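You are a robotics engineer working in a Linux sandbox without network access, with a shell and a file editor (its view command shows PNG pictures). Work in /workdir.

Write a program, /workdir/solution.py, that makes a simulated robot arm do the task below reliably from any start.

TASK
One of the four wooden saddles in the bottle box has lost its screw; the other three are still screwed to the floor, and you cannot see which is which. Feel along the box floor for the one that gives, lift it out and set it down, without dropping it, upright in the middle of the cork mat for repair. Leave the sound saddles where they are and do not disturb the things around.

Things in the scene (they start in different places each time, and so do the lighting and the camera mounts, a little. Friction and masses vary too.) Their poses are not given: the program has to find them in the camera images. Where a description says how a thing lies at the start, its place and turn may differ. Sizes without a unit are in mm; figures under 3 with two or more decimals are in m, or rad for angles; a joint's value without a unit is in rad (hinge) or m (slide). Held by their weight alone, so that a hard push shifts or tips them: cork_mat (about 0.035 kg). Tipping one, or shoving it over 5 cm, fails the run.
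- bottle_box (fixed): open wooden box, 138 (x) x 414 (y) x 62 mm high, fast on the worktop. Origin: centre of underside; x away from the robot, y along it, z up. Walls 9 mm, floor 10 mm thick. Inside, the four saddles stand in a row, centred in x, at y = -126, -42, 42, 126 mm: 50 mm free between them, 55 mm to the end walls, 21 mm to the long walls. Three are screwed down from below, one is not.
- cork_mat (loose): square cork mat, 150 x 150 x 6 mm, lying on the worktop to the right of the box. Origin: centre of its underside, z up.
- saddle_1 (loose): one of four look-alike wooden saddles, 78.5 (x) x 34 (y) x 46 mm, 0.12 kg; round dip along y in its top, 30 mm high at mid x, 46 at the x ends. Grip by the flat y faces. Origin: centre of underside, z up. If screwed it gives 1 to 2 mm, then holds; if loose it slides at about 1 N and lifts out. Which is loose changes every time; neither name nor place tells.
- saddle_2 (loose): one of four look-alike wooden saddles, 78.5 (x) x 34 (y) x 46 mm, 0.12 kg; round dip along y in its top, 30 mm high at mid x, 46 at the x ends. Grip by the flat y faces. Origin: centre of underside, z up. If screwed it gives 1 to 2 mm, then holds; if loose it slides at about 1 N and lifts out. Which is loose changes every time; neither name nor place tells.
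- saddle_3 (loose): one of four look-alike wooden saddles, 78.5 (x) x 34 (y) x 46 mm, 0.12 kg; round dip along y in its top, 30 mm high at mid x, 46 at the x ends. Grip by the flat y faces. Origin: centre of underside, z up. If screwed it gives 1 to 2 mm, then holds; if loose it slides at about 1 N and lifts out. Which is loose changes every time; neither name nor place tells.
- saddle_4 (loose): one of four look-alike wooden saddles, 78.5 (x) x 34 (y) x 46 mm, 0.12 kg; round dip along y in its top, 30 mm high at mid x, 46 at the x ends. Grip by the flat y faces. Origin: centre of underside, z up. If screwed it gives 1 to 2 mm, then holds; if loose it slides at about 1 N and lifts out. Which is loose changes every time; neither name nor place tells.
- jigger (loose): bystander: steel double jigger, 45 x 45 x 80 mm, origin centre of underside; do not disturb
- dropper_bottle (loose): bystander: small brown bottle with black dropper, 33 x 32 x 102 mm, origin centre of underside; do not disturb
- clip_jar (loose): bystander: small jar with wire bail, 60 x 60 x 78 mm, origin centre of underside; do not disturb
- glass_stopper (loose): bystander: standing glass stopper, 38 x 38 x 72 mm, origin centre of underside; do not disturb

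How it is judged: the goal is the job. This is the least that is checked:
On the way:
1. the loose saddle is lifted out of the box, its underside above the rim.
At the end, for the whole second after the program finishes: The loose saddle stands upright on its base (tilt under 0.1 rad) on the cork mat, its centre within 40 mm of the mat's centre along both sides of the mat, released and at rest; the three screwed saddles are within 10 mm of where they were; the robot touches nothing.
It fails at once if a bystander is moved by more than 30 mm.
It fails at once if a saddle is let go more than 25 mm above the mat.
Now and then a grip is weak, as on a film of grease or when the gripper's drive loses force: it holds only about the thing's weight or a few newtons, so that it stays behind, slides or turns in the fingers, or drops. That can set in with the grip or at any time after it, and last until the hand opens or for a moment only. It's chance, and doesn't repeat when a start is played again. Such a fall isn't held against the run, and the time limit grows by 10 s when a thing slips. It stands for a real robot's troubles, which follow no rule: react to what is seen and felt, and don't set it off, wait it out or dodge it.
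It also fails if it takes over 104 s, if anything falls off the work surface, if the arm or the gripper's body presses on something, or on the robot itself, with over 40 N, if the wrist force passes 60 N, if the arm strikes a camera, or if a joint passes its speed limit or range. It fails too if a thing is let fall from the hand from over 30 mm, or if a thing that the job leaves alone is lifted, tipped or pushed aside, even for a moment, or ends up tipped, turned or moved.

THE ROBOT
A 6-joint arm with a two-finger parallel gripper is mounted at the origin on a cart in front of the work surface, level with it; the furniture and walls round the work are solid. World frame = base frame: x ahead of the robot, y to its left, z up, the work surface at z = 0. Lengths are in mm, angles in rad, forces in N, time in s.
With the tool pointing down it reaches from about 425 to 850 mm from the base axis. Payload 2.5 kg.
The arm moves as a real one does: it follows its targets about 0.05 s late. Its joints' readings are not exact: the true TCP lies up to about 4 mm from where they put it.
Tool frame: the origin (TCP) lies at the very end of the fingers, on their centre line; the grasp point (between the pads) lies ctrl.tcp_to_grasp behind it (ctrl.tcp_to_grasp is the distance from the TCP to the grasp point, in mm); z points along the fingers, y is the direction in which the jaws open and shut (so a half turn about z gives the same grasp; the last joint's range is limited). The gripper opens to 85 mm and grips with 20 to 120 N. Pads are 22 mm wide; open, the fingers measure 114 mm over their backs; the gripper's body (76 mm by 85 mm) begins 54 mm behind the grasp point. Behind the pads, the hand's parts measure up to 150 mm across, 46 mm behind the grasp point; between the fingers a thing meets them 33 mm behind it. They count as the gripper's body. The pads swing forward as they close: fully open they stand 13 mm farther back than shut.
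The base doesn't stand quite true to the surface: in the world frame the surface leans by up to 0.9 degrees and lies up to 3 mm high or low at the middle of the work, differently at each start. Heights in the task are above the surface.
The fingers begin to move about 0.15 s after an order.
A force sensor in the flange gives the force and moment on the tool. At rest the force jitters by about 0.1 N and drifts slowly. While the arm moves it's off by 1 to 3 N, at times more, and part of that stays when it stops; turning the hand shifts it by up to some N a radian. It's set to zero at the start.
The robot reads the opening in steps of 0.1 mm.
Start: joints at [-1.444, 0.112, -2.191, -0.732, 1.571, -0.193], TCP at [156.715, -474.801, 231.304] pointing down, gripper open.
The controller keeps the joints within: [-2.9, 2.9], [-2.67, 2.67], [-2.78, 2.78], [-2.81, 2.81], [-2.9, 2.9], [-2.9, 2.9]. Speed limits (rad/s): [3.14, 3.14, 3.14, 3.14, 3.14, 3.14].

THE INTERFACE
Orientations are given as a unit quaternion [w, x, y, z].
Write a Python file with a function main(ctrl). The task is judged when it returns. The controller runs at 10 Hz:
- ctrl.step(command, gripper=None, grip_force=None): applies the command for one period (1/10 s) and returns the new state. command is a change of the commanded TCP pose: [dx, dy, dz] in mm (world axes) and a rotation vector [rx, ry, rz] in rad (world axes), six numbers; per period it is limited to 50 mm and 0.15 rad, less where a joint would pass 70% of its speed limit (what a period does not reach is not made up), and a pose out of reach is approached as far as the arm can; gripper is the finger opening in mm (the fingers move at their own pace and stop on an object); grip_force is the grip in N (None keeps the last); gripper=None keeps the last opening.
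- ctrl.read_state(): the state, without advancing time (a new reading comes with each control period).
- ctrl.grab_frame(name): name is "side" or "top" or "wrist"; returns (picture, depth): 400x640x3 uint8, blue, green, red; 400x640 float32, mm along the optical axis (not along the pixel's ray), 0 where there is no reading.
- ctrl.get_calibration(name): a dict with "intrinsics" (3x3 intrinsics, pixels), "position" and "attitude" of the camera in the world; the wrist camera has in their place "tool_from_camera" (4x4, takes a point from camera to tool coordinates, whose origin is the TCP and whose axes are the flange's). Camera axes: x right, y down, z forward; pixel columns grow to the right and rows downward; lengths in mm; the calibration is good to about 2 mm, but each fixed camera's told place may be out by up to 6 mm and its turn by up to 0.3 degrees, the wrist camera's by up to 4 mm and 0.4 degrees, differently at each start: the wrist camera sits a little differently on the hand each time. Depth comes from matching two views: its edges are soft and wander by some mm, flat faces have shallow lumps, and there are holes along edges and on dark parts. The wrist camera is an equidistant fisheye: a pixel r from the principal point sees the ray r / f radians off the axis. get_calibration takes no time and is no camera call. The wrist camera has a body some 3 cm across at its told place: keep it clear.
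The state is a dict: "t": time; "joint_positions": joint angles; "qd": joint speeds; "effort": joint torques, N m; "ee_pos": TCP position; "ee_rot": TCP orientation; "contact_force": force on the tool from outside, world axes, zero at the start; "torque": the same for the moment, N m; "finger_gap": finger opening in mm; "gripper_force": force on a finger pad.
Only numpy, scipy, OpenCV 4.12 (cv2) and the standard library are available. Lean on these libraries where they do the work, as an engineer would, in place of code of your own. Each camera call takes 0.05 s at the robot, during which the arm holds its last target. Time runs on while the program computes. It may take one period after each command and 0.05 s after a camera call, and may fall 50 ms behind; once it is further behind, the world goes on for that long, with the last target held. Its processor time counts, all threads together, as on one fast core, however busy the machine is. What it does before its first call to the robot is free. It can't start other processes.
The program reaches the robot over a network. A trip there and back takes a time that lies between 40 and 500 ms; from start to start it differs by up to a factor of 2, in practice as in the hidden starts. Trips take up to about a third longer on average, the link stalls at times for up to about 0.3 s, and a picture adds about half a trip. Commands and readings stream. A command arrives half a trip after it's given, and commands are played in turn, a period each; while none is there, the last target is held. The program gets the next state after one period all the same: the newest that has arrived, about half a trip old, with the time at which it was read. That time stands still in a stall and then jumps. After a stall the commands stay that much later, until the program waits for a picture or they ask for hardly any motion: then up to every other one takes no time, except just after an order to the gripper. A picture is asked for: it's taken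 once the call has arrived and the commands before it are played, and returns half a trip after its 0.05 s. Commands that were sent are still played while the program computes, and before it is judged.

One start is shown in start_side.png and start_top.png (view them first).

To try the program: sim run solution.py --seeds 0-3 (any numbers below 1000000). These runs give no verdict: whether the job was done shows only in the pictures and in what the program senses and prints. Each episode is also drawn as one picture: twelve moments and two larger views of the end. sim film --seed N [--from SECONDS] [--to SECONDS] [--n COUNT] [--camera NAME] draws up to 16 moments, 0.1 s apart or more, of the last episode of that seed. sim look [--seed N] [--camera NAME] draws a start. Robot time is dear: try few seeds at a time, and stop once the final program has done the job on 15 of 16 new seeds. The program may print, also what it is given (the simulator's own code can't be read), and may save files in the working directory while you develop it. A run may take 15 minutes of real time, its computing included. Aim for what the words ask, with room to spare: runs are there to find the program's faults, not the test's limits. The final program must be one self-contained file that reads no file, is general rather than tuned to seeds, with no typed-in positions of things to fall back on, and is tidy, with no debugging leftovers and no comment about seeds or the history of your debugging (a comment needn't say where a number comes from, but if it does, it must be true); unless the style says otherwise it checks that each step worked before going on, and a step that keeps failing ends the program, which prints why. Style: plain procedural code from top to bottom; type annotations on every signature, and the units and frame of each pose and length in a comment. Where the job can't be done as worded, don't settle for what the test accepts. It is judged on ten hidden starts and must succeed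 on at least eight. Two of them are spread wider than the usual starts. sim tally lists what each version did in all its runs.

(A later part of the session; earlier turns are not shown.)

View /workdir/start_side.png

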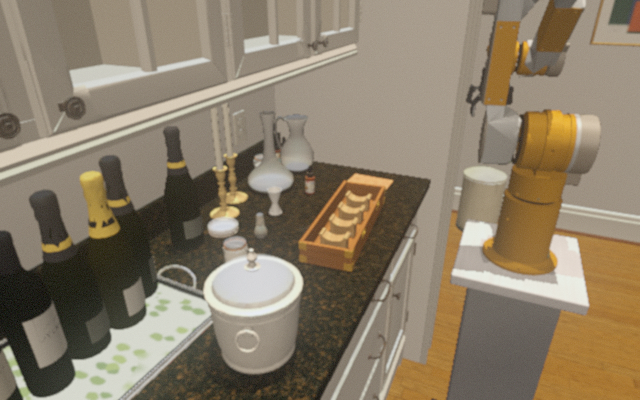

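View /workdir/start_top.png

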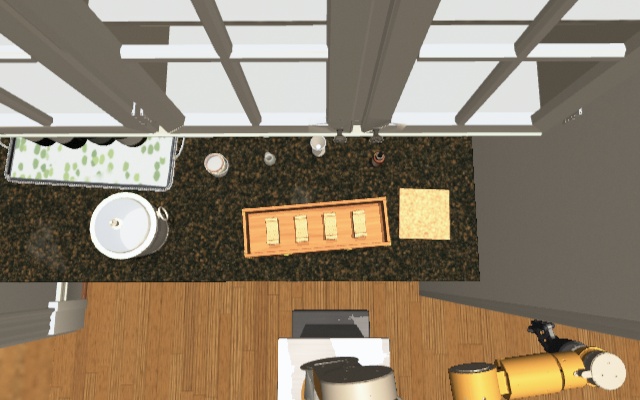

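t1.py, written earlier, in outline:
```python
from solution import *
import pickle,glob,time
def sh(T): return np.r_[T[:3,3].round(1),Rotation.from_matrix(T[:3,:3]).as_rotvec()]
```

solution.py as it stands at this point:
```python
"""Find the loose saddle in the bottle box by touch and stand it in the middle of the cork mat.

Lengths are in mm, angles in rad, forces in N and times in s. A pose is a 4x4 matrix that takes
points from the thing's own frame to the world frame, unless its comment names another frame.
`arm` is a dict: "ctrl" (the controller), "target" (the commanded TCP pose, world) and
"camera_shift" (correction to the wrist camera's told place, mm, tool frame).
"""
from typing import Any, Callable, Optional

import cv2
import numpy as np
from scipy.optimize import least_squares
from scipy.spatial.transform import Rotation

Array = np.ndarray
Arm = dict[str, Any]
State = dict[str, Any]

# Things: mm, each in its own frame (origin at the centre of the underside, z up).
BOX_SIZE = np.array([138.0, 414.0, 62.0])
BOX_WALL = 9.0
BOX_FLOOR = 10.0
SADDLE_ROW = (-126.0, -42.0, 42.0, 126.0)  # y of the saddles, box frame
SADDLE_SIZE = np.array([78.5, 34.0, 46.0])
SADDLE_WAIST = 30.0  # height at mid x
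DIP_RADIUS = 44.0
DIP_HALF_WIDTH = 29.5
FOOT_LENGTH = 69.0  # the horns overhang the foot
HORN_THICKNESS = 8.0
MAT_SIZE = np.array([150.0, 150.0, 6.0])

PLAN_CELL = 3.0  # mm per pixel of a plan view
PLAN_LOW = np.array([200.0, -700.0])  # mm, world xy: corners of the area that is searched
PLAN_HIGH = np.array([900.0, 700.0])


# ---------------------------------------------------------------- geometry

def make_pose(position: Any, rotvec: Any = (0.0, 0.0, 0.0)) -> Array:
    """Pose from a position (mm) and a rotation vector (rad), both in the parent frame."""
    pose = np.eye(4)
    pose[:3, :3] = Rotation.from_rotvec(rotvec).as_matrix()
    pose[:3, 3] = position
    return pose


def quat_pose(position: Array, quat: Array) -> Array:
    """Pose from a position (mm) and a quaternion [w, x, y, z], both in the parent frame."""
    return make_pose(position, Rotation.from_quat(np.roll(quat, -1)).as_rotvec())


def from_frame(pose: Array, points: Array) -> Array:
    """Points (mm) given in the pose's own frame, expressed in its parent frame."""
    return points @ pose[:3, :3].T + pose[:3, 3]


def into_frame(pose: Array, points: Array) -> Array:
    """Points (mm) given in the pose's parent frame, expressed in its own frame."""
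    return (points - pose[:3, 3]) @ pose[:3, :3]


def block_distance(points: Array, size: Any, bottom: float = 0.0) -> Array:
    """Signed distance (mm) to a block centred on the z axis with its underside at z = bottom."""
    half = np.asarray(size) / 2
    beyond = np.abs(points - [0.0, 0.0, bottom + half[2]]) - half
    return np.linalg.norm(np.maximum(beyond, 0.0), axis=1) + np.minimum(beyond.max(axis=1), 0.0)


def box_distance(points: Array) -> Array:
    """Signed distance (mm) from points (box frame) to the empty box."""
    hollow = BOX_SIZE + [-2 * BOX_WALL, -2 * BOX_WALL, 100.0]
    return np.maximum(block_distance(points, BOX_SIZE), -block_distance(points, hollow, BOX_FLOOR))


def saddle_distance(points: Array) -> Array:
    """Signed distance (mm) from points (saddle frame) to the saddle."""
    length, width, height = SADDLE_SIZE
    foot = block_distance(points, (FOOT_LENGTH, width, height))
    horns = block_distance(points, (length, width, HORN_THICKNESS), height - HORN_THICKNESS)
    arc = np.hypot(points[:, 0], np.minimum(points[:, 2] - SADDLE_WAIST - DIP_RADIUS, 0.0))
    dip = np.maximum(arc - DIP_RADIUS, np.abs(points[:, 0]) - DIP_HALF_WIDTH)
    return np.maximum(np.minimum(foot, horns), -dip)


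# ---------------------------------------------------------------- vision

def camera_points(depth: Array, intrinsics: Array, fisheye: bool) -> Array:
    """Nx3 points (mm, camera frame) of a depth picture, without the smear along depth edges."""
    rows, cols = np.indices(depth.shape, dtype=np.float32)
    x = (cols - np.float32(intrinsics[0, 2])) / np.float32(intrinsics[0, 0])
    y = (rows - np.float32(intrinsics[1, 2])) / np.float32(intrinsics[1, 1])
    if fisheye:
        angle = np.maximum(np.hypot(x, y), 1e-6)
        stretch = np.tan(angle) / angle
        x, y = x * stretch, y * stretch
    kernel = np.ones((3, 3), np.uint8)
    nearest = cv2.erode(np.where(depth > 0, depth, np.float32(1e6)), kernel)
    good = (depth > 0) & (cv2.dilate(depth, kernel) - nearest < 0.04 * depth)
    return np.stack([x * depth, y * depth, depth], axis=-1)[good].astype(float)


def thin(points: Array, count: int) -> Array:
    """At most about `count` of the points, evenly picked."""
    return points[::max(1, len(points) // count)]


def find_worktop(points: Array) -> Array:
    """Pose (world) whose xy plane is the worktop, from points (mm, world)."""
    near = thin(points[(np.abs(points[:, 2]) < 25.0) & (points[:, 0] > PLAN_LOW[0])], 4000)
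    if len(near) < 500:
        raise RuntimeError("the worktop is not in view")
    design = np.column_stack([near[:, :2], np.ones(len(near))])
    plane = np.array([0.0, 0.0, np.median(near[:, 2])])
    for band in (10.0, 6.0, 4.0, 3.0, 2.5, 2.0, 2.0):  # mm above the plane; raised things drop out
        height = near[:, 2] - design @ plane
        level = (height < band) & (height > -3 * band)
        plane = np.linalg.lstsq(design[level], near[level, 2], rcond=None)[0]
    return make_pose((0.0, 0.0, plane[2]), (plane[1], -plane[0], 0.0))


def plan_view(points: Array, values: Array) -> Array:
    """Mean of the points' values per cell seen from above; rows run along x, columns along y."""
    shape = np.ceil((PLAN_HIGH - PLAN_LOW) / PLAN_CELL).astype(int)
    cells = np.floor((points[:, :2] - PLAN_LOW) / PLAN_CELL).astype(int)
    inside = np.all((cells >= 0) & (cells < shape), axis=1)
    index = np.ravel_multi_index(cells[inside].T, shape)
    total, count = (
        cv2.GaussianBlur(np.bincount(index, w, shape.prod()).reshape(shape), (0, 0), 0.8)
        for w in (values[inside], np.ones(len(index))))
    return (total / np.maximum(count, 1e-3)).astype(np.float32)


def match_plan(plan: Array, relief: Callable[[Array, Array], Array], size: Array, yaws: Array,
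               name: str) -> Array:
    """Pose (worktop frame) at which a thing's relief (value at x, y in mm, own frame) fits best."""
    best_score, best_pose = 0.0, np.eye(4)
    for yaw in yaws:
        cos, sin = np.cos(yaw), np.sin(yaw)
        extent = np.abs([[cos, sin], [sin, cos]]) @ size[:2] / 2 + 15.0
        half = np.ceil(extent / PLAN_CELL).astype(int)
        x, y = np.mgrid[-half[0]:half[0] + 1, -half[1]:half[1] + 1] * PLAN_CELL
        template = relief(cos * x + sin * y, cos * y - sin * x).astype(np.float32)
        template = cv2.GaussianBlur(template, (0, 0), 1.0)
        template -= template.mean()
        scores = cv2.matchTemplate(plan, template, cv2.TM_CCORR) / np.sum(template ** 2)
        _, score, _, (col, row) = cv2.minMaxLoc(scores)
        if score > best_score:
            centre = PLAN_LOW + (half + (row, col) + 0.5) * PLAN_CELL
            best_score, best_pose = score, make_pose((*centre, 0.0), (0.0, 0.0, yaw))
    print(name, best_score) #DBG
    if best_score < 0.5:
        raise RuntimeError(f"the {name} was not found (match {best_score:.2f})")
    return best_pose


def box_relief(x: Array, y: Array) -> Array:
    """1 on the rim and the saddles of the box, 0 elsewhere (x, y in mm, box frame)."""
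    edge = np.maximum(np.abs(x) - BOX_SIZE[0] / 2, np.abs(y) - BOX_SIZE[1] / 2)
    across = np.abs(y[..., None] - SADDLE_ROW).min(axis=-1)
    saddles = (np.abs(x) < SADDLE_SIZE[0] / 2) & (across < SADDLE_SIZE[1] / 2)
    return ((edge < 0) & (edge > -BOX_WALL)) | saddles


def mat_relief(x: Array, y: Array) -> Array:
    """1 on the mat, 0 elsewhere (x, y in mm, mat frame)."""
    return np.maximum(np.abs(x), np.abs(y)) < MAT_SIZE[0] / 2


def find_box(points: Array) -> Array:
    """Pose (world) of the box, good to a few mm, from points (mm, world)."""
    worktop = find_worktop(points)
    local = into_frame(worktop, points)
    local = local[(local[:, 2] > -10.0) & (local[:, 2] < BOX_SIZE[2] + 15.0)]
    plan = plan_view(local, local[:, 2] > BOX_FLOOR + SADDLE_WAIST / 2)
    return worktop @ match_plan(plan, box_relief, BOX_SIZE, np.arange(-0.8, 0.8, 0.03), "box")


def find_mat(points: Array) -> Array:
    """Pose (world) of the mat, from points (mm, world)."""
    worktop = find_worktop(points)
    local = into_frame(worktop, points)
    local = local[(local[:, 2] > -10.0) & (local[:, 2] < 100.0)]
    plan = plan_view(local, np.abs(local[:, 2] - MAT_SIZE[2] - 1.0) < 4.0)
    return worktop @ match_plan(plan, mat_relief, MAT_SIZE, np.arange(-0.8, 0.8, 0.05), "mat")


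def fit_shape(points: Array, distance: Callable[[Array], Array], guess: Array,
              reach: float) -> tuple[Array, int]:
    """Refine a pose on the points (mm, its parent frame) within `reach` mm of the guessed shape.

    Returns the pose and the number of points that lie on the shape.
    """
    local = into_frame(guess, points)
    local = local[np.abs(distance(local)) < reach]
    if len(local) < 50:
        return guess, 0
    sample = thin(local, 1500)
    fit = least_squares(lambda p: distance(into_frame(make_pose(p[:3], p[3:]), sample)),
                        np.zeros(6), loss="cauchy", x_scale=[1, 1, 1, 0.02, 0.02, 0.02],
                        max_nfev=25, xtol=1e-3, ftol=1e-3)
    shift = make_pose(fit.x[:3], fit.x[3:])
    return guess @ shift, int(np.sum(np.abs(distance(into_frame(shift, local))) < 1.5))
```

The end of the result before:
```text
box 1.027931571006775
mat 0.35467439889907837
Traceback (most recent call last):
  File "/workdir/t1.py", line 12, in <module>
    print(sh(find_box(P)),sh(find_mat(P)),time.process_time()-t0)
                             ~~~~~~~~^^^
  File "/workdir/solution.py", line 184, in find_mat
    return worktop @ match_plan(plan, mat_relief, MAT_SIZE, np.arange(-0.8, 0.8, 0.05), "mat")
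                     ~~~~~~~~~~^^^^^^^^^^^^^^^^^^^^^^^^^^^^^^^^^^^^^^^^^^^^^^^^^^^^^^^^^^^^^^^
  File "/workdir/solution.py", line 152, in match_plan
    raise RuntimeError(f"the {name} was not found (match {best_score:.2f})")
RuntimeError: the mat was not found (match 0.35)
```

```bash
cd /workdir; cat > t2.py <<'E'
from t1 import *
ims=[]
for fn in sorted(glob.glob('data/look*')):
    log,fr,(im,d,c)=pickle.load(open(fn,'rb'))
    for P in (from_frame(quat_pose(c['position'],c['attitude']),camera_points(d,c['intrinsics'],False)),wp(fr[0])[0]):
        w=find_worktop(P); print(sh(w)); L=into_frame(w,P); L=L[(L[:,2]>-10)&(L[:,2]<100)]
        ims.append(cv2.applyColorMap(np.clip(plan_view(L,L[:,2])*12+80,0,255).astype(np.uint8),cv2.COLORMAP_TURBO))
cv2.imwrite('v.png',np.hstack([np.vstack(ims[0::2]),np.vstack(ims[1::2])]))
E
python3 t2.py
```

View /workdir/v.png

```text
[ 0.     0.    -2.4    0.012 -0.006  0.   ]
[ 0.     0.    -3.4    0.008 -0.     0.   ]
[0.    0.    1.3   0.009 0.    0.   ]
[0.    0.    4.6   0.015 0.003 0.   ]
[0.    0.    2.    0.003 0.014 0.   ]
[0.    0.    8.8   0.002 0.017 0.   ]
```

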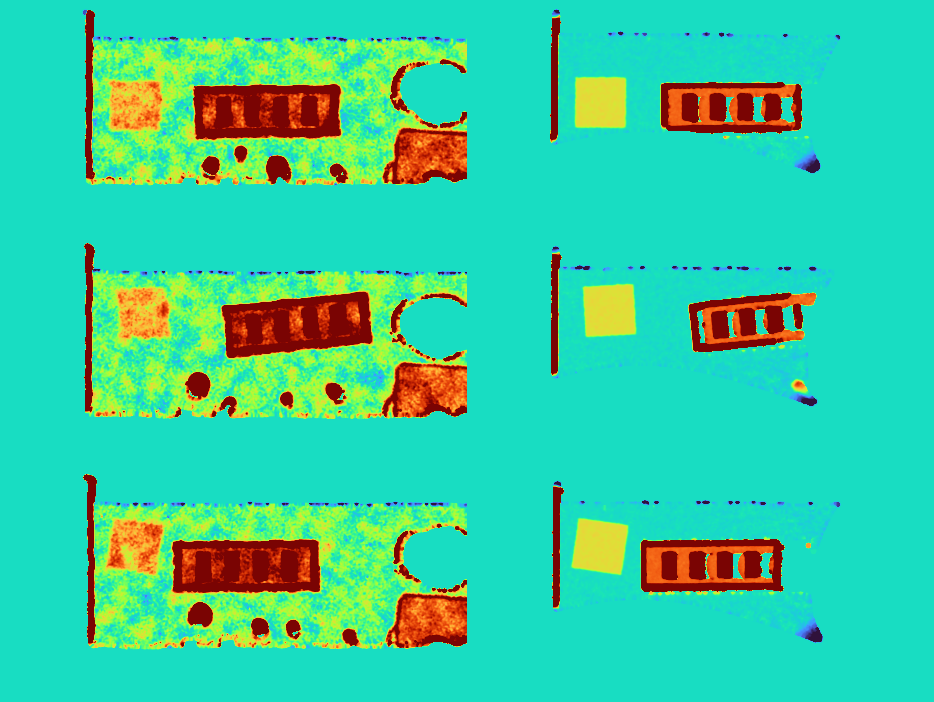

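```bash
cd /workdir; python3 - <<'E'
s=open('solution.py').read()
s=s.replace("""    for band in (10.0, 6.0, 4.0, 3.0, 2.5, 2.0, 2.0):  # mm above the plane; raised things drop out
        height = near[:, 2] - design @ plane
        level = (height < band) & (height > -3 * band)
""","""    for band in (10.0, 6.0, 4.0, 3.0, 3.0, 2.5, 2.5):  # mm off the plane; raised things drop out
        level = np.abs(near[:, 2] - design @ plane) < band
""")
open('solution.py','w').write(s)
E
python3 t2.py; python3 t1.py
```

```text
[ 0.     0.     0.5    0.012 -0.005  0.   ]
[ 0.     0.    -3.4    0.008 -0.     0.   ]
[0.    0.    4.2   0.008 0.    0.   ]
[0.    0.    4.6   0.014 0.003 0.   ]
[0.    0.    2.8   0.004 0.01  0.   ]
[0.    0.    8.7   0.001 0.016 0.   ]
box 1.0243330001831055
mat 0.6112005710601807
[534.5    99.5     4.6     0.012  -0.006   0.01 ] [ 516.5   -293.5     -0.3      0.012   -0.005   -0.05 ] 0.634747923
mat 0.9941117167472839
wmat [ 507.5   -299.5     -5.5      0.008   -0.      -0.05 ]
box 0.9615473747253418
[519.5    93.5    -1.7     0.006  -0.001   0.01 ]
box [520.7    93.2    -1.7     0.006  -0.      0.003] 41835 0.6690611169999998
   [  -0.2   -125.8     10.      -0.001    0.004   -0.006] 2883
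   [ -0.5   -42.3    10.1     0.003   0.007   0.   ] 3026
   [ 0.    41.8   10.    -0.007  0.    -0.017] 2881
   [  0.1   125.6    10.     -0.009  -0.001  -0.   ] 3110
1.383709371
859 [26.712 26.913 27.055 27.166] [8.341 8.68  8.918]
551 [25.392 26.228 27.078 27.986] [8.814 8.986 9.149]
box 0.9150135517120361
[519.5    93.5    -1.3     0.006  -0.001   0.01 ]
box [521.3    93.5    -1.3     0.007  -0.002   0.004] 52194 0.7102982489999996
   [  -0.2   -125.8     10.1      0.004    0.001    0.002] 4816
   [  0.1   -42.5    10.1     0.002  -0.002  -0.007] 5189
   [ 0.1   42.3   10.     0.001 -0.     0.002] 5119
   [  0.2   126.     10.      0.     -0.002  -0.008] 4829
1.3305118949999999
853 [26.773 26.961 27.105 27.224] [8.31  8.653 8.905]
535 [25.388 26.148 27.039 27.841] [8.663 8.813 9.015]
housing [[-76.783 -25.925 230.253]
 [-21.712   3.007 276.519]
 [ 32.905  32.876 289.112]]
box 1.0523008108139038
mat 0.6116513013839722
[471.5   189.5     5.6     0.009  -0.      0.1  ] [ 438.5   -269.5      1.7      0.009   -0.       0.1  ] 0.7149842050000004
mat 1.0045558214187622
wmat [ 429.5   -272.5     -0.8      0.014    0.003    0.05 ]
box 1.0090060234069824
[459.5   180.5     3.4     0.013   0.003   0.1  ]
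box [460.7   182.1     3.4     0.013   0.004   0.104] 43744 0.6695585829999997
   [  -0.1   -125.9     10.       0.007    0.      -0.013] 3036
   [  0.3   -42.     10.1     0.005  -0.003   0.005] 2960
   [ 0.1   43.    10.1   -0.003 -0.001 -0.002] 3031
   [  0.3   126.     10.     -0.006  -0.002   0.009] 3267
1.3051854179999998
846 [27.587 27.842 27.984 28.093] [9.439 9.72  9.973]
508 [24.713 25.46  26.302 27.168] [9.553 9.729 9.927]
box 0.9651204943656921
[459.5   180.5     4.2     0.013   0.003   0.1  ]
box [461.1   182.      4.2     0.013   0.002   0.104] 54880 0.676926581
   [   0.1   -126.1     10.1      0.001    0.003    0.006] 5104
   [  0.2   -43.1    10.1     0.004  -0.001  -0.001] 5480
   [ 0.1 41.9 10.1  0.   0.   0. ] 5473
   [  0.3   125.8    10.1    -0.002  -0.002   0.002] 5024
1.318285971999999
864 [27.556 27.785 27.949 28.057] [9.322 9.694 9.978]
544 [24.578 25.418 26.39  27.349] [9.479 9.644 9.838]
housing [[-76.878 -31.435 179.719]
 [-20.041  -4.877 274.836]
 [ 31.884  27.618 285.724]]
box 1.0223485231399536
mat 0.6071653366088867
[492.5    39.5    -1.9     0.004   0.01    0.01 ] [ 435.5   -296.5     -2.5      0.003    0.01    -0.15 ] 0.6445054359999993
mat 1.004661202430725
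wmat [ 435.4   -299.5      1.2      0.       0.016   -0.15 ]
box 0.9752278327941895
[492.4    30.5     0.4     0.      0.016   0.01 ]
box [491.9    30.9     0.4     0.      0.017   0.009] 42874 0.656519145999999
   [  -0.    -125.8      9.9      0.002    0.002   -0.001] 3038
   [ -0.6   -41.8    10.1     0.005   0.004   0.005] 3066
   [-0.2   42.7   10.1   -0.005 -0.     0.012] 2987
   [ -0.3   125.7    10.1    -0.004   0.001   0.01 ] 3222
1.3381800109999986
879 [23.382 23.614 23.74  23.854] [10.074 10.437 10.75 ]
539 [28.286 28.976 29.862 30.758] [10.396 10.519 10.72 ]
box 0.9393890500068665
[489.4    30.5     0.7     0.      0.017   0.01 ]
box [492.1    30.9     0.6     0.      0.015   0.01 ] 57433 0.7224870439999993
   [  -0.4   -125.9     10.      -0.002    0.003    0.001] 5601
   [ -0.4   -42.9    10.1     0.004   0.004  -0.005] 5463
   [-0.3   41.7   10.    -0.006  0.003  0.003] 5691
   [ -0.1   125.8    10.1    -0.     -0.001   0.   ] 4863
1.3776355000000002
872 [23.475 23.637 23.769 23.873] [ 9.989 10.289 10.543]
544 [28.287 29.154 30.071 31.026] [10.329 10.477 10.643]
housing [[-77.327 -16.91  225.955]
 [-27.563  13.744 272.564]
 [ 24.521  47.204 281.529]]
```

```bash
cd /workdir; python3 - <<'E'
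s=open('solution.py').read()
s=s.replace("""    plan = plan_view(local, np.abs(local[:, 2] - MAT_SIZE[2] - 1.0) < 4.0)
""","""    height = plan_view(local, local[:, 2])
    plan = ((height > MAT_SIZE[2] / 2) & (height < 2 * MAT_SIZE[2])).astype(np.float32)
""")
s=s.replace("""PLAN_CELL = 3.0""","""# Hand and motion. Heights in mm.
PROBE_GAP = 52.0  # mm, finger opening round a saddle
GRIP_FORCE = 40.0  # N
GRIP_HEIGHT = 7.0  # TCP above the saddle's underside
HOP_HEIGHT = 60.0  # TCP above the saddle's underside on the way to or from it
LOOK_OFFSET = (-35.0, 0.0, 115.0)  # mm, TCP from the spot that is looked at, axes as the worktop's
CARRY_MARGIN = 14.0  # carried saddle's underside above the highest thing it passes
FOLD_RADIUS = 305.0  # mm, TCP from the base axis while the folded arm swings
FOLD_HEIGHT = 320.0  # TCP, world z, while the folded arm swings
FAST, CARRY, SLOW = 260.0, 170.0, 70.0  # mm/s
TURN_RATE = 0.8  # rad/s
PERIOD = 0.1  # s

# Touch.
HOLD_FORCE = 6.0  # N, a saddle that takes this much is screwed down
TOUCH_FORCE = 3.0  # N, the carried saddle has met the mat
BUMP_FORCE = 12.0  # N, the hand has met something it should not have
PUSH_TRAVEL = 8.0  # mm that a saddle is pushed
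GIVES_BEYOND = 4.0  # mm, a saddle that moves farther is loose
LEASH = 2.0  # mm that the target may run ahead of the last reading while feeling

PLAN_CELL = 3.0""",1)
s=s.replace("from scipy.optimize","from scipy import ndimage\nfrom scipy.optimize")
s+='''

def wrist_points(arm: Arm) -> tuple[Array, Array]:
    """Take a wrist picture; returns its points (mm, tool frame) and the TCP pose (world)."""
    ctrl = arm["ctrl"]
    _, depth = ctrl.grab_frame("wrist")
    tool = tool_pose(ctrl.read_state())
    calibration = ctrl.get_calibration("wrist")
    points = camera_points(depth, calibration["intrinsics"], fisheye=True)
    dump(arm, _, depth) #DBG
    return from_frame(calibration["tool_from_camera"], points) + arm["camera_shift"], tool


def off_hand(points: Array, gap: float) -> Array:
    """Those of the points (mm, tool frame) that are not on the hand, open by `gap` mm."""
    x, y, z = np.abs(points[:, 0]), np.abs(points[:, 1]), points[:, 2]
    fingers = (x < 17.0) & (y > gap / 2 - 3.0) & (y < gap / 2 + 18.0) & (z < 6.0)
    linkage = (x < 26.0) & (y < 80.0) & (z < -38.0)
    return points[~(fingers | linkage | ((np.hypot(x, y) < 80.0) & (z < -60.0)))]


def see(arm: Arm) -> Array:
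    """Points (mm, world) that the wrist camera sees now, apart from the hand itself."""
    points, tool = wrist_points(arm)
    return from_frame(tool, off_hand(points, arm["ctrl"].read_state()["finger_gap"]))


def align_camera(arm: Arm) -> None:
    """Correct the wrist camera's place along the jaws by the pad whose face it sees."""
    points, _ = wrist_points(arm)
    face = arm["ctrl"].read_state()["finger_gap"] / 2  # mm, tool y of that face
    pad = points[(np.abs(points - [0.0, face, -24.0]) < [16.0, 8.0, 10.0]).all(axis=1)]
    if len(pad) < 100:
        raise RuntimeError("the wrist camera does not see the finger pad")
    arm["camera_shift"][1] += face - np.percentile(pad[:, 1], 25)
    print("shift", arm["camera_shift"]) #DBG


def fit_saddle(points: Array, guess: Array, reach: float) -> Optional[Array]:
    """Pose of the saddle within `reach` mm of the guess, or None; all in the points' frame."""
    pose, _ = fit_shape(points, saddle_distance, guess, reach)
    pose, count = fit_shape(points, saddle_distance, pose, 3.0)
    near = np.sum(saddle_distance(into_frame(pose, points)) < 4.0)
    print("  fit", count, near, (np.linalg.inv(guess) @ pose)[:3, 3].round(1), Rotation.from_matrix((np.linalg.inv(guess) @ pose)[:3, :3]).as_rotvec().round(2)) #DBG
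    return pose if count > max(800, 0.75 * near) else None


def off_scenery(points: Array, box: Array, fixed: list[Array]) -> Array:
    """Those of the points (mm, world) that are clear of worktop, mat, box and `fixed` saddles."""
    local = into_frame(box, points)
    raised = (local[:, 2] > MAT_SIZE[2] + 6.0) & (local[:, 2] < 160.0)
    points = points[raised][box_distance(local[raised]) > 3.0]
    for saddle in fixed:
        points = points[saddle_distance(into_frame(saddle, points)) > 3.5]
    return points


def search_saddle(points: Array) -> Optional[Array]:
    """Pose (world) of a saddle lying any way up among loose points (mm, world), or None."""
    labels, count = ndimage.label(plan_view(points, np.ones(len(points))) > 0.5)
    cells = np.floor((points[:, :2] - PLAN_LOW) / PLAN_CELL).astype(int)
    owner = labels[tuple(np.clip(cells, 0, np.array(labels.shape) - 1).T)]
    best_share, best_pose = 0.75, None
    for label in range(1, count + 1):
        heap = points[owner == label]
        if len(heap) < 800:
            continue
        centre, sides, degrees = cv2.minAreaRect(heap[:, :2].astype(np.float32))
        if not 55.0 < max(sides) < 120.0:
            continue
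        yaw = np.radians(degrees) + (np.pi / 2 if sides[0] < sides[1] else 0.0)
        middle = make_pose((*centre, np.percentile(heap[:, 2], 95) - 20.0), (0.0, 0.0, yaw))
        heap = thin(heap, 600)
        for roll in np.arange(8) * np.pi / 4:
            guess = middle @ make_pose((0, 0, 0), (roll, 0, 0)) @ make_pose((0, 0, -23.0))
            pose, inliers = fit_shape(heap, saddle_distance, guess, 40.0)
            print("  search", label, round(roll, 1), round(inliers / len(heap), 2), pose[:3, 3].round(), round(tilt(pose), 2)) #DBG
            if inliers / len(heap) > best_share:
                best_share, best_pose = inliers / len(heap), pose
    return best_pose


# ---------------------------------------------------------------- motion

def tool_pose(state: State) -> Array:
    """TCP pose (world) of a reading."""
    return quat_pose(state["ee_pos"], state["ee_rot"])


def pose_change(start: Array, goal: Array) -> Array:
    """Shift (mm) and rotation vector (rad), world axes, from one pose (world) to another."""
    turn = Rotation.from_matrix(goal[:3, :3] @ start[:3, :3].T).as_rotvec()
    return np.concatenate([goal[:3, 3] - start[:3, 3], turn])


def shifted(pose: Array, shift: Any) -> Array:
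    """The pose (world) moved by a shift (mm, world axes)."""
    return make_pose(shift) @ pose


def hand_over(thing: Array, offset: Any) -> Array:
    """TCP pose (world) pointing down the thing's z, jaws along its y, at an offset (mm, its frame)."""
    return thing @ make_pose(offset, (np.pi, 0.0, 0.0))


def facing_out(saddle: Array) -> Array:
    """Of a saddle's two equivalent poses (world), the one whose x points away from the robot."""
    return saddle if saddle[0, 0] >= 0 else saddle @ make_pose((0, 0, 0), (0, 0, np.pi))


def tilt(pose: Array) -> float:
    """Angle (rad) between a pose's z axis and its parent's."""
    return float(np.arccos(np.clip(pose[2, 2], -1.0, 1.0)))


def step(arm: Arm, change: Any = (0.0,) * 6, gap: Optional[float] = None) -> State:
    """One period: change the target (mm, rad; world axes) and, if given, the opening (mm)."""
    change = np.asarray(change, float)
    arm["target"][:3, :3] = Rotation.from_rotvec(change[3:]).as_matrix() @ arm["target"][:3, :3]
    arm["target"][:3, 3] += change[:3]
    return trace(arm, arm["ctrl"].step(change.tolist(), gap, GRIP_FORCE))


def move(arm: Arm, goal: Array, speed: float,
         stop: Optional[Callable[[State], bool]] = None) -> bool:
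    """Send a smooth straight move to a TCP pose (world); False if `stop` cut it short."""
    change = pose_change(arm["target"], goal)
    duration = max(np.linalg.norm(change[:3]) / speed, np.linalg.norm(change[3:]) / TURN_RATE)
    count = int(np.ceil(duration / PERIOD)) + 3
    for share in np.diff((1 - np.cos(np.linspace(0.0, np.pi, count + 1))) / 2):
        state = step(arm, share * change)
        if stop is not None and stop(state):
            return False
    return True


def settle(arm: Arm) -> bool:
    """Wait until the arm is read at rest on its target; if it rests elsewhere, adopt that pose."""
    for waited in range(40):
        state = step(arm)
        error = pose_change(tool_pose(state), arm["target"])
        if np.abs(state["qd"]).max() < 0.015:
            if np.linalg.norm(error[:3]) < 1.5 and np.linalg.norm(error[3:]) < 0.008:
                return True
            if waited >= 14:
                break
    print("resync", error.round(3)) #DBG
    arm["target"] = tool_pose(state)
    return False


def go(arm: Arm, goal: Array, speed: float) -> None:
    """Move through free space to a TCP pose (world) and come to rest there."""
    for _ in range(3):
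        move(arm, goal, speed)
        if settle(arm):
            return
    raise RuntimeError(f"the arm does not reach {goal[:3, 3].round()} mm")


def set_fingers(arm: Arm, gap: float) -> State:
    """Order an opening (mm) and wait until the fingers are there or have stopped on something."""
    gaps = [step(arm, gap=gap)["finger_gap"]]
    for _ in range(30):
        state = step(arm)
        gaps.append(state["finger_gap"])
        stalled = len(gaps) > 3 and np.ptp(gaps[-3:]) < 0.25 and abs(gaps[-1] - gaps[0]) > 1.0
        if abs(gaps[-1] - gap) < 1.0 or (stalled and state["gripper_force"] > 0.5):
            break
    return state


def rest_force(arm: Arm) -> Array:
    """Force reading (N, world axes) of the resting hand."""
    return np.mean([step(arm)["contact_force"] for _ in range(2)], axis=0)


def feel(arm: Arm, direction: Array, distance: float, limit: float) -> Optional[float]:
    """Creep up to `distance` mm along a unit direction (world) until `limit` N resist.

    Returns the way (mm) gone when that happened, or None. The target is kept within LEASH of the
    last reading, which bounds the force however late the readings come.
    """
    rest = rest_force(arm)
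    state = arm["ctrl"].read_state()
    start, sent = state["ee_pos"], 0.0
    for _ in range(int(8 * distance) + 20):
        gone = (state["ee_pos"] - start) @ direction
        print("   feel %.2f sent %.1f gone %.2f F %.1f gap %.1f" % (state["t"], sent, gone, (rest - state["contact_force"]) @ direction, state["finger_gap"])) #DBG
        if (rest - state["contact_force"]) @ direction > limit:
            step(arm, (*(direction * min(gone - sent, 0.0)), 0.0, 0.0, 0.0))
            return gone
        if sent >= distance and gone > distance - 0.7:
            return None
        advance = np.clip(min(gone + LEASH, distance) - sent, 0.0, LEASH / 3)
        sent += advance + 1e-9
        state = step(arm, (*(direction * advance), 0.0, 0.0, 0.0))
    return None


# ---------------------------------------------------------------- the job

def leave_start(arm: Arm, towards: Array) -> None:
    """Fold the arm in and swing it round, inside the side wall's end, to face a point (mm, world)."""
    step(arm, gap=PROBE_GAP)
    start = arm["target"].copy()
    first = np.arctan2(start[1, 3], start[0, 3]) - 0.1  # rad; backs the hand away from the wall
    last = np.arctan2(towards[1], towards[0]) + 0.15
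    yaw = np.arctan2(start[1, 0], start[0, 0])
    for share in np.linspace(0.0, 1.0, 4):
        bearing = first + share * (last - first)
        place = (FOLD_RADIUS * np.cos(bearing), FOLD_RADIUS * np.sin(bearing), FOLD_HEIGHT)
        heading = make_pose(place, (0.0, 0.0, yaw * max(0.0, 1.0 - 1.5 * share)))
        move(arm, hand_over(heading, (0.0, 0.0, 0.0)), FAST)


def look_at(arm: Arm, spot: Array, box: Array) -> Array:
    """Points (mm, world) seen from above a spot (mm, world), the hand square to the box."""
    below = into_frame(box, spot) * [1.0, 1.0, 0.0]
    go(arm, hand_over(box, below + LOOK_OFFSET), FAST)
    return see(arm)


def survey_box(points: Array) -> tuple[Array, list[Array]]:
    """Poses (world) of the box and of its saddles, from points (mm, world) seen above it."""
    box, count = fit_shape(points, box_distance, find_box(points), 6.0)
    if count < 5000:
        raise RuntimeError("the box does not fit what the wrist camera sees")
    loose = off_scenery(points, box, [])
    saddles = []
    for y in SADDLE_ROW:
        saddle = fit_saddle(loose, box @ make_pose((0.0, y, BOX_FLOOR)), 12.0)
        if saddle is None:
            raise RuntimeError(f"no saddle is seen at y = {y:.0f} mm in the box")
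        saddles.append(saddle)
    return box, saddles


def straddle(arm: Arm, saddle: Array) -> None:
    """Bring the open fingers down on both sides of a saddle (pose, world)."""
    go(arm, hand_over(saddle, (0.0, 0.0, HOP_HEIGHT)), FAST)
    rest = arm["ctrl"].read_state()["contact_force"]
    clear = move(arm, hand_over(saddle, (0.0, 0.0, GRIP_HEIGHT)), SLOW,
                 lambda state: np.linalg.norm(state["contact_force"] - rest) > BUMP_FORCE)
    if not (clear and settle(arm)):
        move(arm, hand_over(saddle, (0.0, 0.0, HOP_HEIGHT)), SLOW)
        raise RuntimeError("the fingers met something on the way down beside the saddle")


def find_loose(arm: Arm, box: Array, saddles: list[Array]) -> tuple[Array, list[Array]]:
    """Push the saddles in turn along the box floor with the inside of one pad.

    Returns the present pose of the one that gave and the poses of the others (world).
    """
    play = (PROBE_GAP - SADDLE_SIZE[1]) / 2  # mm between a pad and the saddle
    for index in 2 * list(range(len(saddles))):
        saddle, others = saddles[index], saddles[:index] + saddles[index + 1:]
        inward = -np.sign(SADDLE_ROW[index]) * box[:3, 1]
        straddle(arm, saddle)
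        move(arm, shifted(arm["target"], inward * (play - 3.0)), SLOW)
        settle(arm)
        held = feel(arm, inward, 3.0 + PUSH_TRAVEL, HOLD_FORCE)
        if held is None:
            expected = shifted(saddle, inward * PUSH_TRAVEL)
            go(arm, hand_over(expected, (0.0, 0.0, GRIP_HEIGHT)), SLOW)
            now = fit_saddle(off_scenery(see(arm), box, others), expected, 12.0)
            if now is not None:
                saddles[index] = now
                moved = (now[:3, 3] - saddle[:3, 3]) @ inward
                print(f"saddle {index + 1} met no resistance and moved {moved:.1f} mm")
                if moved > GIVES_BEYOND:
                    return now, others
        else:
            print(f"saddle {index + 1} holds")
        move(arm, hand_over(saddles[index], (0.0, 0.0, GRIP_HEIGHT)), SLOW)
        move(arm, hand_over(saddles[index], (0.0, 0.0, HOP_HEIGHT)), FAST / 2)
    raise RuntimeError("none of the saddles gives")


def is_empty(state: State) -> bool:
    """Whether the closing fingers have gone past the width of a saddle."""
    return state["finger_gap"] < SADDLE_SIZE[1] - 5.0


def saddle_in_hand(arm: Arm, expected: Array) -> Optional[Array]:
    """Pose (tool frame) of the saddle between the fingers near an expected one, or None."""
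    points, _ = wrist_points(arm)
    if is_empty(arm["ctrl"].read_state()):
        return None
    points = off_hand(points, SADDLE_SIZE[1])
    between = (np.abs(points - [0.0, 0.0, -15.0]) < [65.0, SADDLE_SIZE[1] / 2 + 4.0, 45.0])
    return fit_saddle(points[between.all(axis=1)], expected, 25.0)


def carry_height(points: Array, box: Array, start: Array, end: Array) -> float:
    """Height (mm, box frame) at which a saddle clears the points between two spots (mm, world)."""
    local, a, b = into_frame(box, points), into_frame(box, start)[:2], into_frame(box, end)[:2]
    along = np.clip((local[:, :2] - a) @ (b - a) / max((b - a) @ (b - a), 1.0), 0.0, 1.0)
    beside = np.linalg.norm(local[:, :2] - a - along[:, None] * (b - a), axis=1)
    heights = np.sort(local[beside < SADDLE_SIZE[0] / 2 + 15.0, 2])
    return float(heights[-min(30, len(heights))]) + CARRY_MARGIN


def transfer(arm: Arm, saddle: Array, goal: Array, box: Array, height: float) -> None:
    """Grip the straddled saddle and stand it at the goal, or give up at the first sign of a slip.

    `saddle` and `goal` are poses (world); `height` (mm, box frame) is that of the saddle's
    underside on the way. Ends with the fingers open.
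    """
    up = box[:3, 2]
    grip_pose = arm["target"].copy()
    held = np.linalg.inv(grip_pose) @ saddle  # saddle pose, tool frame
    state = set_fingers(arm, 0.0)
    print("grip", state["t"], state["finger_gap"], state["gripper_force"]) #DBG
    if abs(state["finger_gap"] - SADDLE_SIZE[1]) > 5.0:
        print(f"the fingers closed to {state['finger_gap']:.1f} mm, not on the saddle's faces")
        return

    rise = height - into_frame(box, saddle[:3, 3])[2]
    move(arm, shifted(grip_pose, up * max(rise, 0.0)), SLOW, is_empty)
    settle(arm)
    seen = saddle_in_hand(arm, held)
    if seen is None or has_slipped(held, seen):
        print("the saddle slipped on the way up")
        if not is_empty(arm["ctrl"].read_state()):
            put_down(arm, saddle, held if seen is None else seen, up)
        return

    over = shifted(goal, up * (height - into_frame(box, goal[:3, 3])[2]))
    if not move(arm, over @ np.linalg.inv(seen), CARRY, is_empty):
        print("the saddle fell on the way to the mat")
        return
    move(arm, shifted(goal, up * 22.0) @ np.linalg.inv(seen), SLOW, is_empty)
    settle(arm)
    held = saddle_in_hand(arm, seen)
    if is_empty(arm["ctrl"].read_state()):
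        print("the saddle fell above the mat")
        return
    put_down(arm, goal, seen if held is None else held, up)


def has_slipped(before: Array, now: Array) -> bool:
    """Whether two poses of the saddle (tool frame) differ by more than the camera's error."""
    change = pose_change(before, now)
    return bool(np.linalg.norm(change[:3]) > 4.0 or np.linalg.norm(change[3:]) > 0.1)


def put_down(arm: Arm, goal: Array, held: Array, up: Array) -> None:
    """Lower the held saddle (pose, tool frame) to a goal (pose, world) until it is felt to land."""
    move(arm, shifted(goal, up * 4.0) @ np.linalg.inv(held), SLOW / 2, is_empty)
    settle(arm)
    if not is_empty(arm["ctrl"].read_state()):
        r = feel(arm, -up, 8.0, TOUCH_FORCE)
        print("touch", r) #DBG
        settle(arm)


def main(ctrl: Any) -> None:
    """Do the job; prints why if it has to give up."""
    cv2.setNumThreads(1)
    arm = {"ctrl": ctrl, "target": tool_pose(ctrl.read_state()), "camera_shift": np.zeros(3)}
    try:
        do_job(arm)
    except RuntimeError as reason:
        print(f"giving up: {reason}")
    finish(arm) #DBG


def do_job(arm: Arm) -> None:
    """Survey the scene, find the loose saddle and move it until it stands in the mat's middle."""
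    ctrl = arm["ctrl"]
    _, depth = ctrl.grab_frame("top")
    calibration = ctrl.get_calibration("top")
    overview = from_frame(quat_pose(calibration["position"], calibration["attitude"]),
                          camera_points(depth, calibration["intrinsics"], fisheye=False))
    box, mat = find_box(overview), find_mat(overview)

    leave_start(arm, mat[:3, 3])
    go(arm, hand_over(box, into_frame(box, mat[:3, 3]) + LOOK_OFFSET), FAST)
    align_camera(arm)
    mat_view = see(arm)
    mat = find_mat(mat_view)
    box_view = look_at(arm, box[:3, 3], box)
    box, saddles = survey_box(box_view)
    print("box", box[:3, 3].round(), "mat", mat[:3, 3].round(), ctrl.read_state()["t"]) #DBG
    goal = box.copy()  # pose (world) that the saddle is to end in
    goal[:3, 3] = from_frame(mat, np.array([0.0, 0.0, MAT_SIZE[2]]))

    saddle, fixed = find_loose(arm, box, saddles)
    scene = np.vstack([mat_view, box_view])
    for _ in range(5):
        transfer(arm, saddle, goal, box, carry_height(scene, box, saddle[:3, 3], goal[:3, 3]))
        set_fingers(arm, PROBE_GAP)
        spot = arm["target"][:3, 3].copy()
        move(arm, shifted(arm["target"], box[:3, 2] * max(0.0, 85.0 - into_frame(box, spot)[2])), FAST / 2)
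        points = off_scenery(look_at(arm, spot, box), box, fixed)
        saddle = search_saddle(points[np.linalg.norm(points[:, :2] - spot[:2], axis=1) < 250.0])
        if saddle is None:
            raise RuntimeError("the loose saddle is not to be seen")
        saddle = facing_out(saddle)
        miss = np.linalg.inv(goal) @ saddle
        print(f"the saddle is {np.hypot(*miss[:2, 3]):.0f} mm from the mat's middle, "
              f"tilted {tilt(miss):.2f} rad")
        if np.hypot(*miss[:2, 3]) < 15.0 and abs(miss[2, 3]) < 4.0 and tilt(miss) < 0.06:
            print("done")
            return
        if tilt(miss) > 0.6:
            raise RuntimeError("the saddle has fallen over")
        straddle(arm, saddle)
    raise RuntimeError("the saddle keeps slipping")

#DBG{
LOG = []; PICS = []
def trace(arm, s):
    LOG.append((s, arm["target"].copy())); return s
def dump(arm, im, d):
    PICS.append((im, d, arm["ctrl"].get_calibration("wrist"), arm["ctrl"].read_state(), arm["camera_shift"].copy()))
def finish(arm):
    import pickle, time
    fn = "data/run_%d.pkl" % (time.time_ns() // 1000 % 10**10); print(fn, "t", arm["ctrl"].read_state()["t"])
    pickle.dump((LOG, PICS), open(fn, "wb"))
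#DBG}
'''
open('dev.py','w').write(s)
E
sim run dev.py --seeds 0-1
```

```text
seed 0: ran (50.87 s, 1.0 s of it while the program computed)
  peaks (forces smoothed over 0.04 s; joint_speed as a share of its limit): {'wrist_N': 14.15, 'joint_speed': 0.48}
  printed:
    box 1.0523008108139038
    mat 0.9326859712600708
    resync [-5.550e-01  4.747e+00 -6.736e+00  2.000e-03  1.700e-02  1.000e-03]
    shift [ 0.         -1.97402744  0.        ]
    mat 1.026036262512207
    box 0.9836493730545044
      fit 4177 4271 [-0.4 -0.3  0.1] [0.   0.01 0.  ]
      fit 4699 4854 [-0.3 -0.   0.1] [ 0.  0. -0.]
      fit 4481 4620 [-0.2  1.   0.1] [-0.  0.  0.]
      fit 4744 4879 [-0.2 -0.2  0.1] [-0.01  0.    0.  ]
    box [461. 184.   4.] mat [ 429. -269.   -0.] 12.725
       feel 16.62 sent 0.0 gone 0.00 F 0.1 gap 52.0
       feel 16.73 sent 0.7 gone -0.01 F -0.1 gap 52.0
       feel 16.82 sent 1.3 gone -0.04 F 0.1 gap 52.0
       feel 16.93 sent 2.0 gone -0.03 F 0.3 gap 52.0
       feel 17.02 sent 2.0 gone -0.03 F 0.3 gap 52.0
       feel 17.12 sent 2.0 gone 0.58 F 0.2 gap 52.0
       feel 17.23 sent 2.6 gone 1.35 F 0.4 gap 52.0
       feel 17.33 sent 3.2 gone 1.73 F 0.4 gap 52.0
       feel 17.43 sent 3.7 gone 1.73 F 0.5 gap 52.0
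       feel 17.53 sent 3.7 gone 2.12 F 0.6 gap 52.0
       feel 17.63 sent 4.1 gone 2.80 F 0.8 gap 52.0
       feel 17.73 sent 4.8 gone 3.29 F 0.4 gap 52.0
       feel 17.83 sent 5.3 gone 3.51 F 0.3 gap 52.0
       feel 17.93 sent 5.5 gone 3.66 F 0.4 gap 52.0
       feel 18.03 sent 5.7 gone 4.20 F 1.2 gap 52.0
       feel 18.13 sent 6.2 gone 4.29 F 3.1 gap 52.0
       feel 18.23 sent 6.3 gone 4.28 F 4.6 gap 52.0
       feel 18.33 sent 6.3 gone 4.32 F 5.6 gap 52.0
       feel 18.43 sent 6.3 gone 4.36 F 7.1 gap 52.0
    saddle 1 holds
       feel 23.53 sent 0.0 gone 0.00 F -0.1 gap 52.0
       feel 23.63 sent 0.7 gone -0.03 F 0.5 gap 52.0
       feel 23.73 sent 1.3 gone -0.05 F 0.6 gap 52.0
       feel 23.83 sent 2.0 gone -0.02 F 0.5 gap 52.0
       feel 23.92 sent 2.0 gone -0.01 F 0.6 gap 52.0
       feel 24.02 sent 2.0 gone 0.61 F 0.2 gap 52.0
       feel 24.13 sent 2.6 gone 1.42 F 0.5 gap 52.0
       feel 24.23 sent 3.3 gone 1.73 F 0.6 gap 52.0
       feel 24.32 sent 3.7 gone 1.73 F 0.8 gap 52.0
       feel 24.43 sent 3.7 gone 2.08 F 0.9 gap 52.0
       feel 24.52 sent 4.1 gone 2.70 F 1.0 gap 52.0
       feel 24.63 sent 4.7 gone 3.32 F 0.6 gap 52.0
       feel 24.73 sent 5.3 gone 3.54 F 0.4 gap 52.0
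       feel 24.83 sent 5.5 gone 3.69 F 0.5 gap 52.0
       feel 24.93 sent 5.7 gone 3.78 F 2.4 gap 52.0
       feel 25.03 sent 5.8 gone 3.83 F 5.0 gap 52.0
       feel 25.12 sent 5.8 gone 3.84 F 6.5 gap 52.0
    saddle 2 holds
       feel 30.15 sent 0.0 gone 0.00 F 0.0 gap 52.0
       feel 30.43 sent 0.7 gone -0.06 F -0.0 gap 52.0
       feel 30.53 sent 1.3 gone -0.06 F 0.2 gap 52.0
       feel 30.62 sent 1.9 gone -0.03 F 0.2 gap 52.0
       feel 30.73 sent 2.0 gone -0.04 F 0.4 gap 52.0
       feel 30.82 sent 2.0 gone 0.59 F 0.2 gap 52.0
       feel 30.92 sent 2.6 gone 1.21 F 0.1 gap 52.0
       feel 31.02 sent 3.2 gone 1.92 F -0.0 gap 52.0
       feel 31.13 sent 3.9 gone 1.96 F 0.1 gap 52.0
       feel 31.23 sent 4.0 gone 1.99 F 0.5 gap 52.0
       feel 31.33 sent 4.0 gone 2.58 F 0.1 gap 52.0
       feel 31.43 sent 4.6 gone 3.25 F 0.0 gap 52.0
       feel 31.53 sent 5.2 gone 3.93 F 0.3 gap 52.0
       feel 31.63 sent 5.9 gone 3.93 F 0.3 gap 52.0
       feel 31.73 sent 5.9 gone 3.98 F 0.6 gap 52.0
       feel 31.82 sent 6.0 gone 4.55 F 0.5 gap 52.0
       feel 31.93 sent 6.5 gone 5.17 F 0.7 gap 52.0
       feel 32.02 sent 7.2 gone 5.79 F 0.7 gap 52.0
       feel 32.12 sent 7.8 gone 5.93 F 0.6 gap 52.0
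       feel 32.23 sent 7.9 gone 5.95 F 0.8 gap 52.0
       feel 32.33 sent 7.9 gone 6.51 F 0.8 gap 52.0
       feel 32.42 sent 8.5 gone 7.07 F 1.1 gap 52.0
       feel 32.52 sent 9.1 gone 7.76 F 0.7 gap 52.0
       feel 32.62 sent 9.7 gone 7.89 F 0.5 gap 52.0
       feel 32.73 sent 9.9 gone 7.93 F 0.5 gap 52.0
       feel 32.83 sent 9.9 gone 8.48 F 0.5 gap 52.0
       feel 32.93 sent 10.5 gone 9.05 F 0.3 gap 52.0
       feel 33.03 sent 11.0 gone 9.72 F 0.6 gap 52.0
       feel 33.13 sent 11.0 gone 9.84 F 0.9 gap 52.0
       feel 33.23 sent 11.0 gone 9.86 F 0.8 gap 52.0
       feel 33.33 sent 11.0 gone 10.36 F 0.9 gap 52.0
      fit 10298 10732 [ 1.1 -0.6  0.4] [ 0.01 -0.   -0.  ]
    saddle 3 met no resistance and moved 8.6 mm
    grip 35.65 33.264 41.8505381916475
      fit 9218 9625 [-0.4  0.2 -0.3] [-0.    0.   -0.01]
      fit 9210 9610 [ 0.1 -0.5 -0. ] [ 0.   -0.    0.01]
       feel 44.61 sent 0.0 gone 0.00 F 0.2 gap 33.3
       feel 44.71 sent 0.7 gone -0.02 F 0.0 gap 33.3
       feel 44.81 sent 1.3 gone -0.00 F -0.0 gap 33.3
       feel 44.92 sent 2.0 gone 0.03 F -0.1 gap 33.3
       feel 45.01 sent 2.0 gone 0.10 F 0.3 gap 33.3
       feel 45.12 sent 2.1 gone 0.96 F -0.2 gap 33.3
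       feel 45.21 sent 2.8 gone 1.67 F 0.0 gap 33.3
       feel 45.31 sent 3.4 gone 2.11 F -0.3 gap 33.3
       feel 45.42 sent 4.1 gone 2.08 F -0.3 gap 33.3
       feel 45.51 sent 4.1 gone 2.31 F -0.1 gap 33.3
       feel 45.61 sent 4.3 gone 3.20 F 0.5 gap 33.3
       feel 45.72 sent 5.0 gone 3.22 F 7.2 gap 33.3
    touch 3.2199548913015517
      search 3 0.0 0.96 [ 429. -269.    6.] 0.02
      search 3 0.8 0.96 [ 429. -269.    6.] 0.02
      search 3 1.6 0.97 [ 429. -267.    6.] 0.01
      search 3 2.4 0.21 [ 425. -253.   34.] 2.09
      search 3 3.1 0.24 [ 431. -273.   51.] 3.11
      search 3 3.9 0.23 [ 434. -284.   33.] 2.0
      search 3 4.7 0.96 [ 429. -269.    6.] 0.02
      search 3 5.5 0.97 [ 429. -267.    6.] 0.01
    the saddle is 3 mm from the mat's middle, tilted 0.00 rad
    done
    data/run_7611080395.pkl t 49.4333
seed 1: ran (51.2 s, 0.94 s of it while the program computed)
  peaks (forces smoothed over 0.04 s; joint_speed as a share of its limit): {'wrist_N': 13.22, 'joint_speed': 0.46}
  printed:
    box 1.0223485231399536
    mat 0.925978422164917
    resync [-1.330e-01  1.231e+00 -1.121e+00  1.000e-03  5.000e-03  0.000e+00]
    shift [0.         2.10793439 0.        ]
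    mat 1.02804696559906
    box 0.9487062692642212
      fit 4463 4564 [-0.2  0.6 -0. ] [0. 0. 0.]
      fit 4936 5097 [-0.4  0.2  0. ] [ 0.  0. -0.]
      fit 4744 4902 [-0.6 -1.5  0.1] [-0.    0.01 -0.  ]
      fit 4963 5106 [ 0.  -0.1  0. ] [-0.   -0.   -0.01]
    box [492.  29.   0.] mat [ 435. -302.    1.] 12.7583
       feel 16.66 sent 0.0 gone 0.00 F -0.2 gap 52.0
       feel 16.76 sent 0.7 gone 0.01 F 0.0 gap 52.0
       feel 16.86 sent 1.3 gone 0.01 F -0.1 gap 52.0
       feel 16.96 sent 2.0 gone 0.00 F 0.1 gap 52.0
       feel 17.06 sent 2.0 gone 0.08 F 0.2 gap 52.0
       feel 17.15 sent 2.1 gone 0.59 F -0.5 gap 52.0
       feel 17.26 sent 2.6 gone 1.38 F -0.1 gap 52.0
       feel 17.36 sent 3.3 gone 2.06 F -0.2 gap 52.0
       feel 17.46 sent 3.9 gone 2.04 F -0.1 gap 52.0
       feel 17.56 sent 4.0 gone 2.17 F -0.2 gap 52.0
       feel 17.66 sent 4.2 gone 2.69 F -0.3 gap 52.0
       feel 17.75 sent 4.7 gone 3.25 F -0.3 gap 52.0
       feel 17.85 sent 5.2 gone 3.97 F -0.6 gap 52.0
       feel 17.96 sent 5.9 gone 4.13 F -0.5 gap 52.0
       feel 18.05 sent 6.1 gone 4.12 F -0.2 gap 52.0
       feel 18.16 sent 6.1 gone 4.25 F 2.0 gap 52.0
       feel 18.26 sent 6.2 gone 4.31 F 4.2 gap 52.0
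       feel 18.36 sent 6.3 gone 4.35 F 6.8 gap 52.0
    saddle 1 holds
       feel 23.56 sent 0.0 gone 0.00 F -0.1 gap 52.0
       feel 23.65 sent 0.7 gone 0.04 F -0.1 gap 52.0
       feel 23.76 sent 1.3 gone 0.01 F -0.1 gap 52.0
       feel 23.86 sent 2.0 gone 0.03 F -0.0 gap 52.0
       feel 23.96 sent 2.0 gone 0.05 F 0.1 gap 52.0
       feel 24.05 sent 2.1 gone 0.63 F 0.1 gap 52.0
       feel 24.16 sent 2.6 gone 1.43 F 0.2 gap 52.0
       feel 24.26 sent 3.3 gone 2.06 F -0.1 gap 52.0
       feel 24.35 sent 4.0 gone 2.15 F 0.2 gap 52.0
       feel 24.46 sent 4.2 gone 2.18 F 0.1 gap 52.0
       feel 24.56 sent 4.2 gone 2.68 F -0.1 gap 52.0
       feel 24.65 sent 4.7 gone 3.22 F 0.1 gap 52.0
       feel 24.76 sent 5.2 gone 3.95 F -0.1 gap 52.0
       feel 24.86 sent 5.9 gone 4.17 F 0.4 gap 52.0
       feel 24.96 sent 6.2 gone 4.27 F 0.1 gap 52.0
       feel 25.06 sent 6.3 gone 4.41 F 1.7 gap 52.0
       feel 25.16 sent 6.4 gone 4.44 F 3.8 gap 52.0
       feel 25.26 sent 6.4 gone 4.48 F 6.3 gap 52.0
    saddle 2 holds
       feel 30.36 sent 0.0 gone 0.00 F 0.1 gap 52.0
       feel 30.46 sent 0.7 gone 0.11 F 0.0 gap 52.0
       feel 30.56 sent 1.3 gone 0.09 F 0.1 gap 52.0
       feel 30.66 sent 2.0 gone 0.09 F 0.1 gap 52.0
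       feel 30.76 sent 2.1 gone 0.09 F 0.2 gap 52.0
       feel 30.86 sent 2.1 gone 0.28 F 0.1 gap 52.0
       feel 30.96 sent 2.3 gone 1.02 F -0.1 gap 52.0
       feel 31.05 sent 3.0 gone 1.62 F 0.1 gap 52.0
       feel 31.16 sent 3.6 gone 1.83 F 0.1 gap 52.0
       feel 31.26 sent 3.8 gone 1.83 F 0.2 gap 52.0
       feel 31.36 sent 3.8 gone 2.06 F -0.0 gap 52.0
       feel 31.46 sent 4.1 gone 2.89 F -0.1 gap 52.0
       feel 31.56 sent 4.7 gone 3.60 F -0.4 gap 52.0
       feel 31.66 sent 5.4 gone 3.78 F -0.2 gap 52.0
       feel 31.76 sent 5.8 gone 3.82 F -0.1 gap 52.0
       feel 31.86 sent 5.8 gone 3.98 F -0.1 gap 52.0
       feel 31.96 sent 6.0 gone 4.67 F 0.3 gap 52.0
       feel 32.06 sent 6.6 gone 5.34 F 0.0 gap 52.0
       feel 32.15 sent 7.3 gone 5.68 F -0.0 gap 52.0
       feel 32.26 sent 7.7 gone 5.78 F -0.1 gap 52.0
       feel 32.36 sent 7.8 gone 5.85 F 0.2 gap 52.0
       feel 32.46 sent 7.8 gone 6.55 F 0.2 gap 52.0
       feel 32.56 sent 8.5 gone 7.29 F -0.1 gap 52.0
       feel 32.66 sent 9.2 gone 7.68 F -0.1 gap 52.0
       feel 32.76 sent 9.7 gone 7.71 F 0.0 gap 52.0
       feel 32.86 sent 9.7 gone 7.77 F -0.1 gap 52.0
       feel 32.96 sent 9.8 gone 8.46 F 0.0 gap 52.0
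       feel 33.06 sent 10.4 gone 9.12 F -0.3 gap 52.0
       feel 33.16 sent 11.0 gone 9.60 F -0.1 gap 52.0
       feel 33.26 sent 11.0 gone 9.70 F -0.3 gap 52.0
       feel 33.36 sent 11.0 gone 9.69 F -0.0 gap 52.0
       feel 33.46 sent 11.0 gone 10.28 F 0.0 gap 52.0
       feel 33.56 sent 11.0 gone 10.93 F 0.1 gap 52.0
      fit 10292 10761 [ 1.3 -1.1  0.2] [ 0. -0. -0.]
    saddle 3 met no resistance and moved 9.1 mm
    grip 36.05 33.264 42.473268902977
      fit 9339 9794 [-0.1 -0.  -0.2] [ 0.  0. -0.]
      fit 9344 9804 [0. 0. 0.] [-0.  0. -0.]
       feel 44.47 sent 0.0 gone 0.00 F 0.1 gap 33.3
       feel 44.57 sent 0.7 gone 0.02 F -0.0 gap 33.3
       feel 44.66 sent 1.3 gone 0.02 F -0.3 gap 33.3
       feel 44.76 sent 2.0 gone 0.02 F -0.4 gap 33.3
       feel 44.87 sent 2.0 gone 0.08 F -0.4 gap 33.3
       feel 44.97 sent 2.1 gone 0.42 F -0.5 gap 33.3
       feel 45.06 sent 2.4 gone 1.21 F -0.5 gap 33.3
       feel 45.17 sent 3.1 gone 2.04 F -0.2 gap 33.3
       feel 45.26 sent 3.8 gone 2.07 F 0.2 gap 33.3
       feel 45.37 sent 4.1 gone 2.12 F 0.0 gap 33.3
       feel 45.47 sent 4.1 gone 2.31 F 0.1 gap 33.3
       feel 45.57 sent 4.3 gone 3.02 F -0.3 gap 33.3
       feel 45.67 sent 5.0 gone 3.53 F 2.1 gap 33.3
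       feel 45.76 sent 5.5 gone 3.59 F 3.8 gap 33.3
    touch 3.593399911025056
      search 3 0.0 0.97 [ 435. -300.    8.] 0.02
      search 3 0.8 0.97 [ 435. -302.    8.] 0.02
      search 3 1.6 0.97 [ 435. -301.    8.] 0.02
      search 3 2.4 0.22 [ 440. -286.   35.] 2.06
      search 3 3.1 0.26 [ 438. -297.   53.] 3.11
      search 3 3.9 0.25 [ 440. -317.   35.] 2.06
      search 3 4.7 0.28 [ 439. -328.   35.] 1.53
      search 3 5.5 0.97 [ 435. -302.    8.] 0.02
    the saddle is 3 mm from the mat's middle, tilted 0.01 rad
    done
    data/run_7611223991.pkl t 49.7333
seed 0 drawn, picture: /workdir/pics/film_10_0.png
seed 1 drawn, picture: /workdir/pics/film_10_1.png
2 run
```

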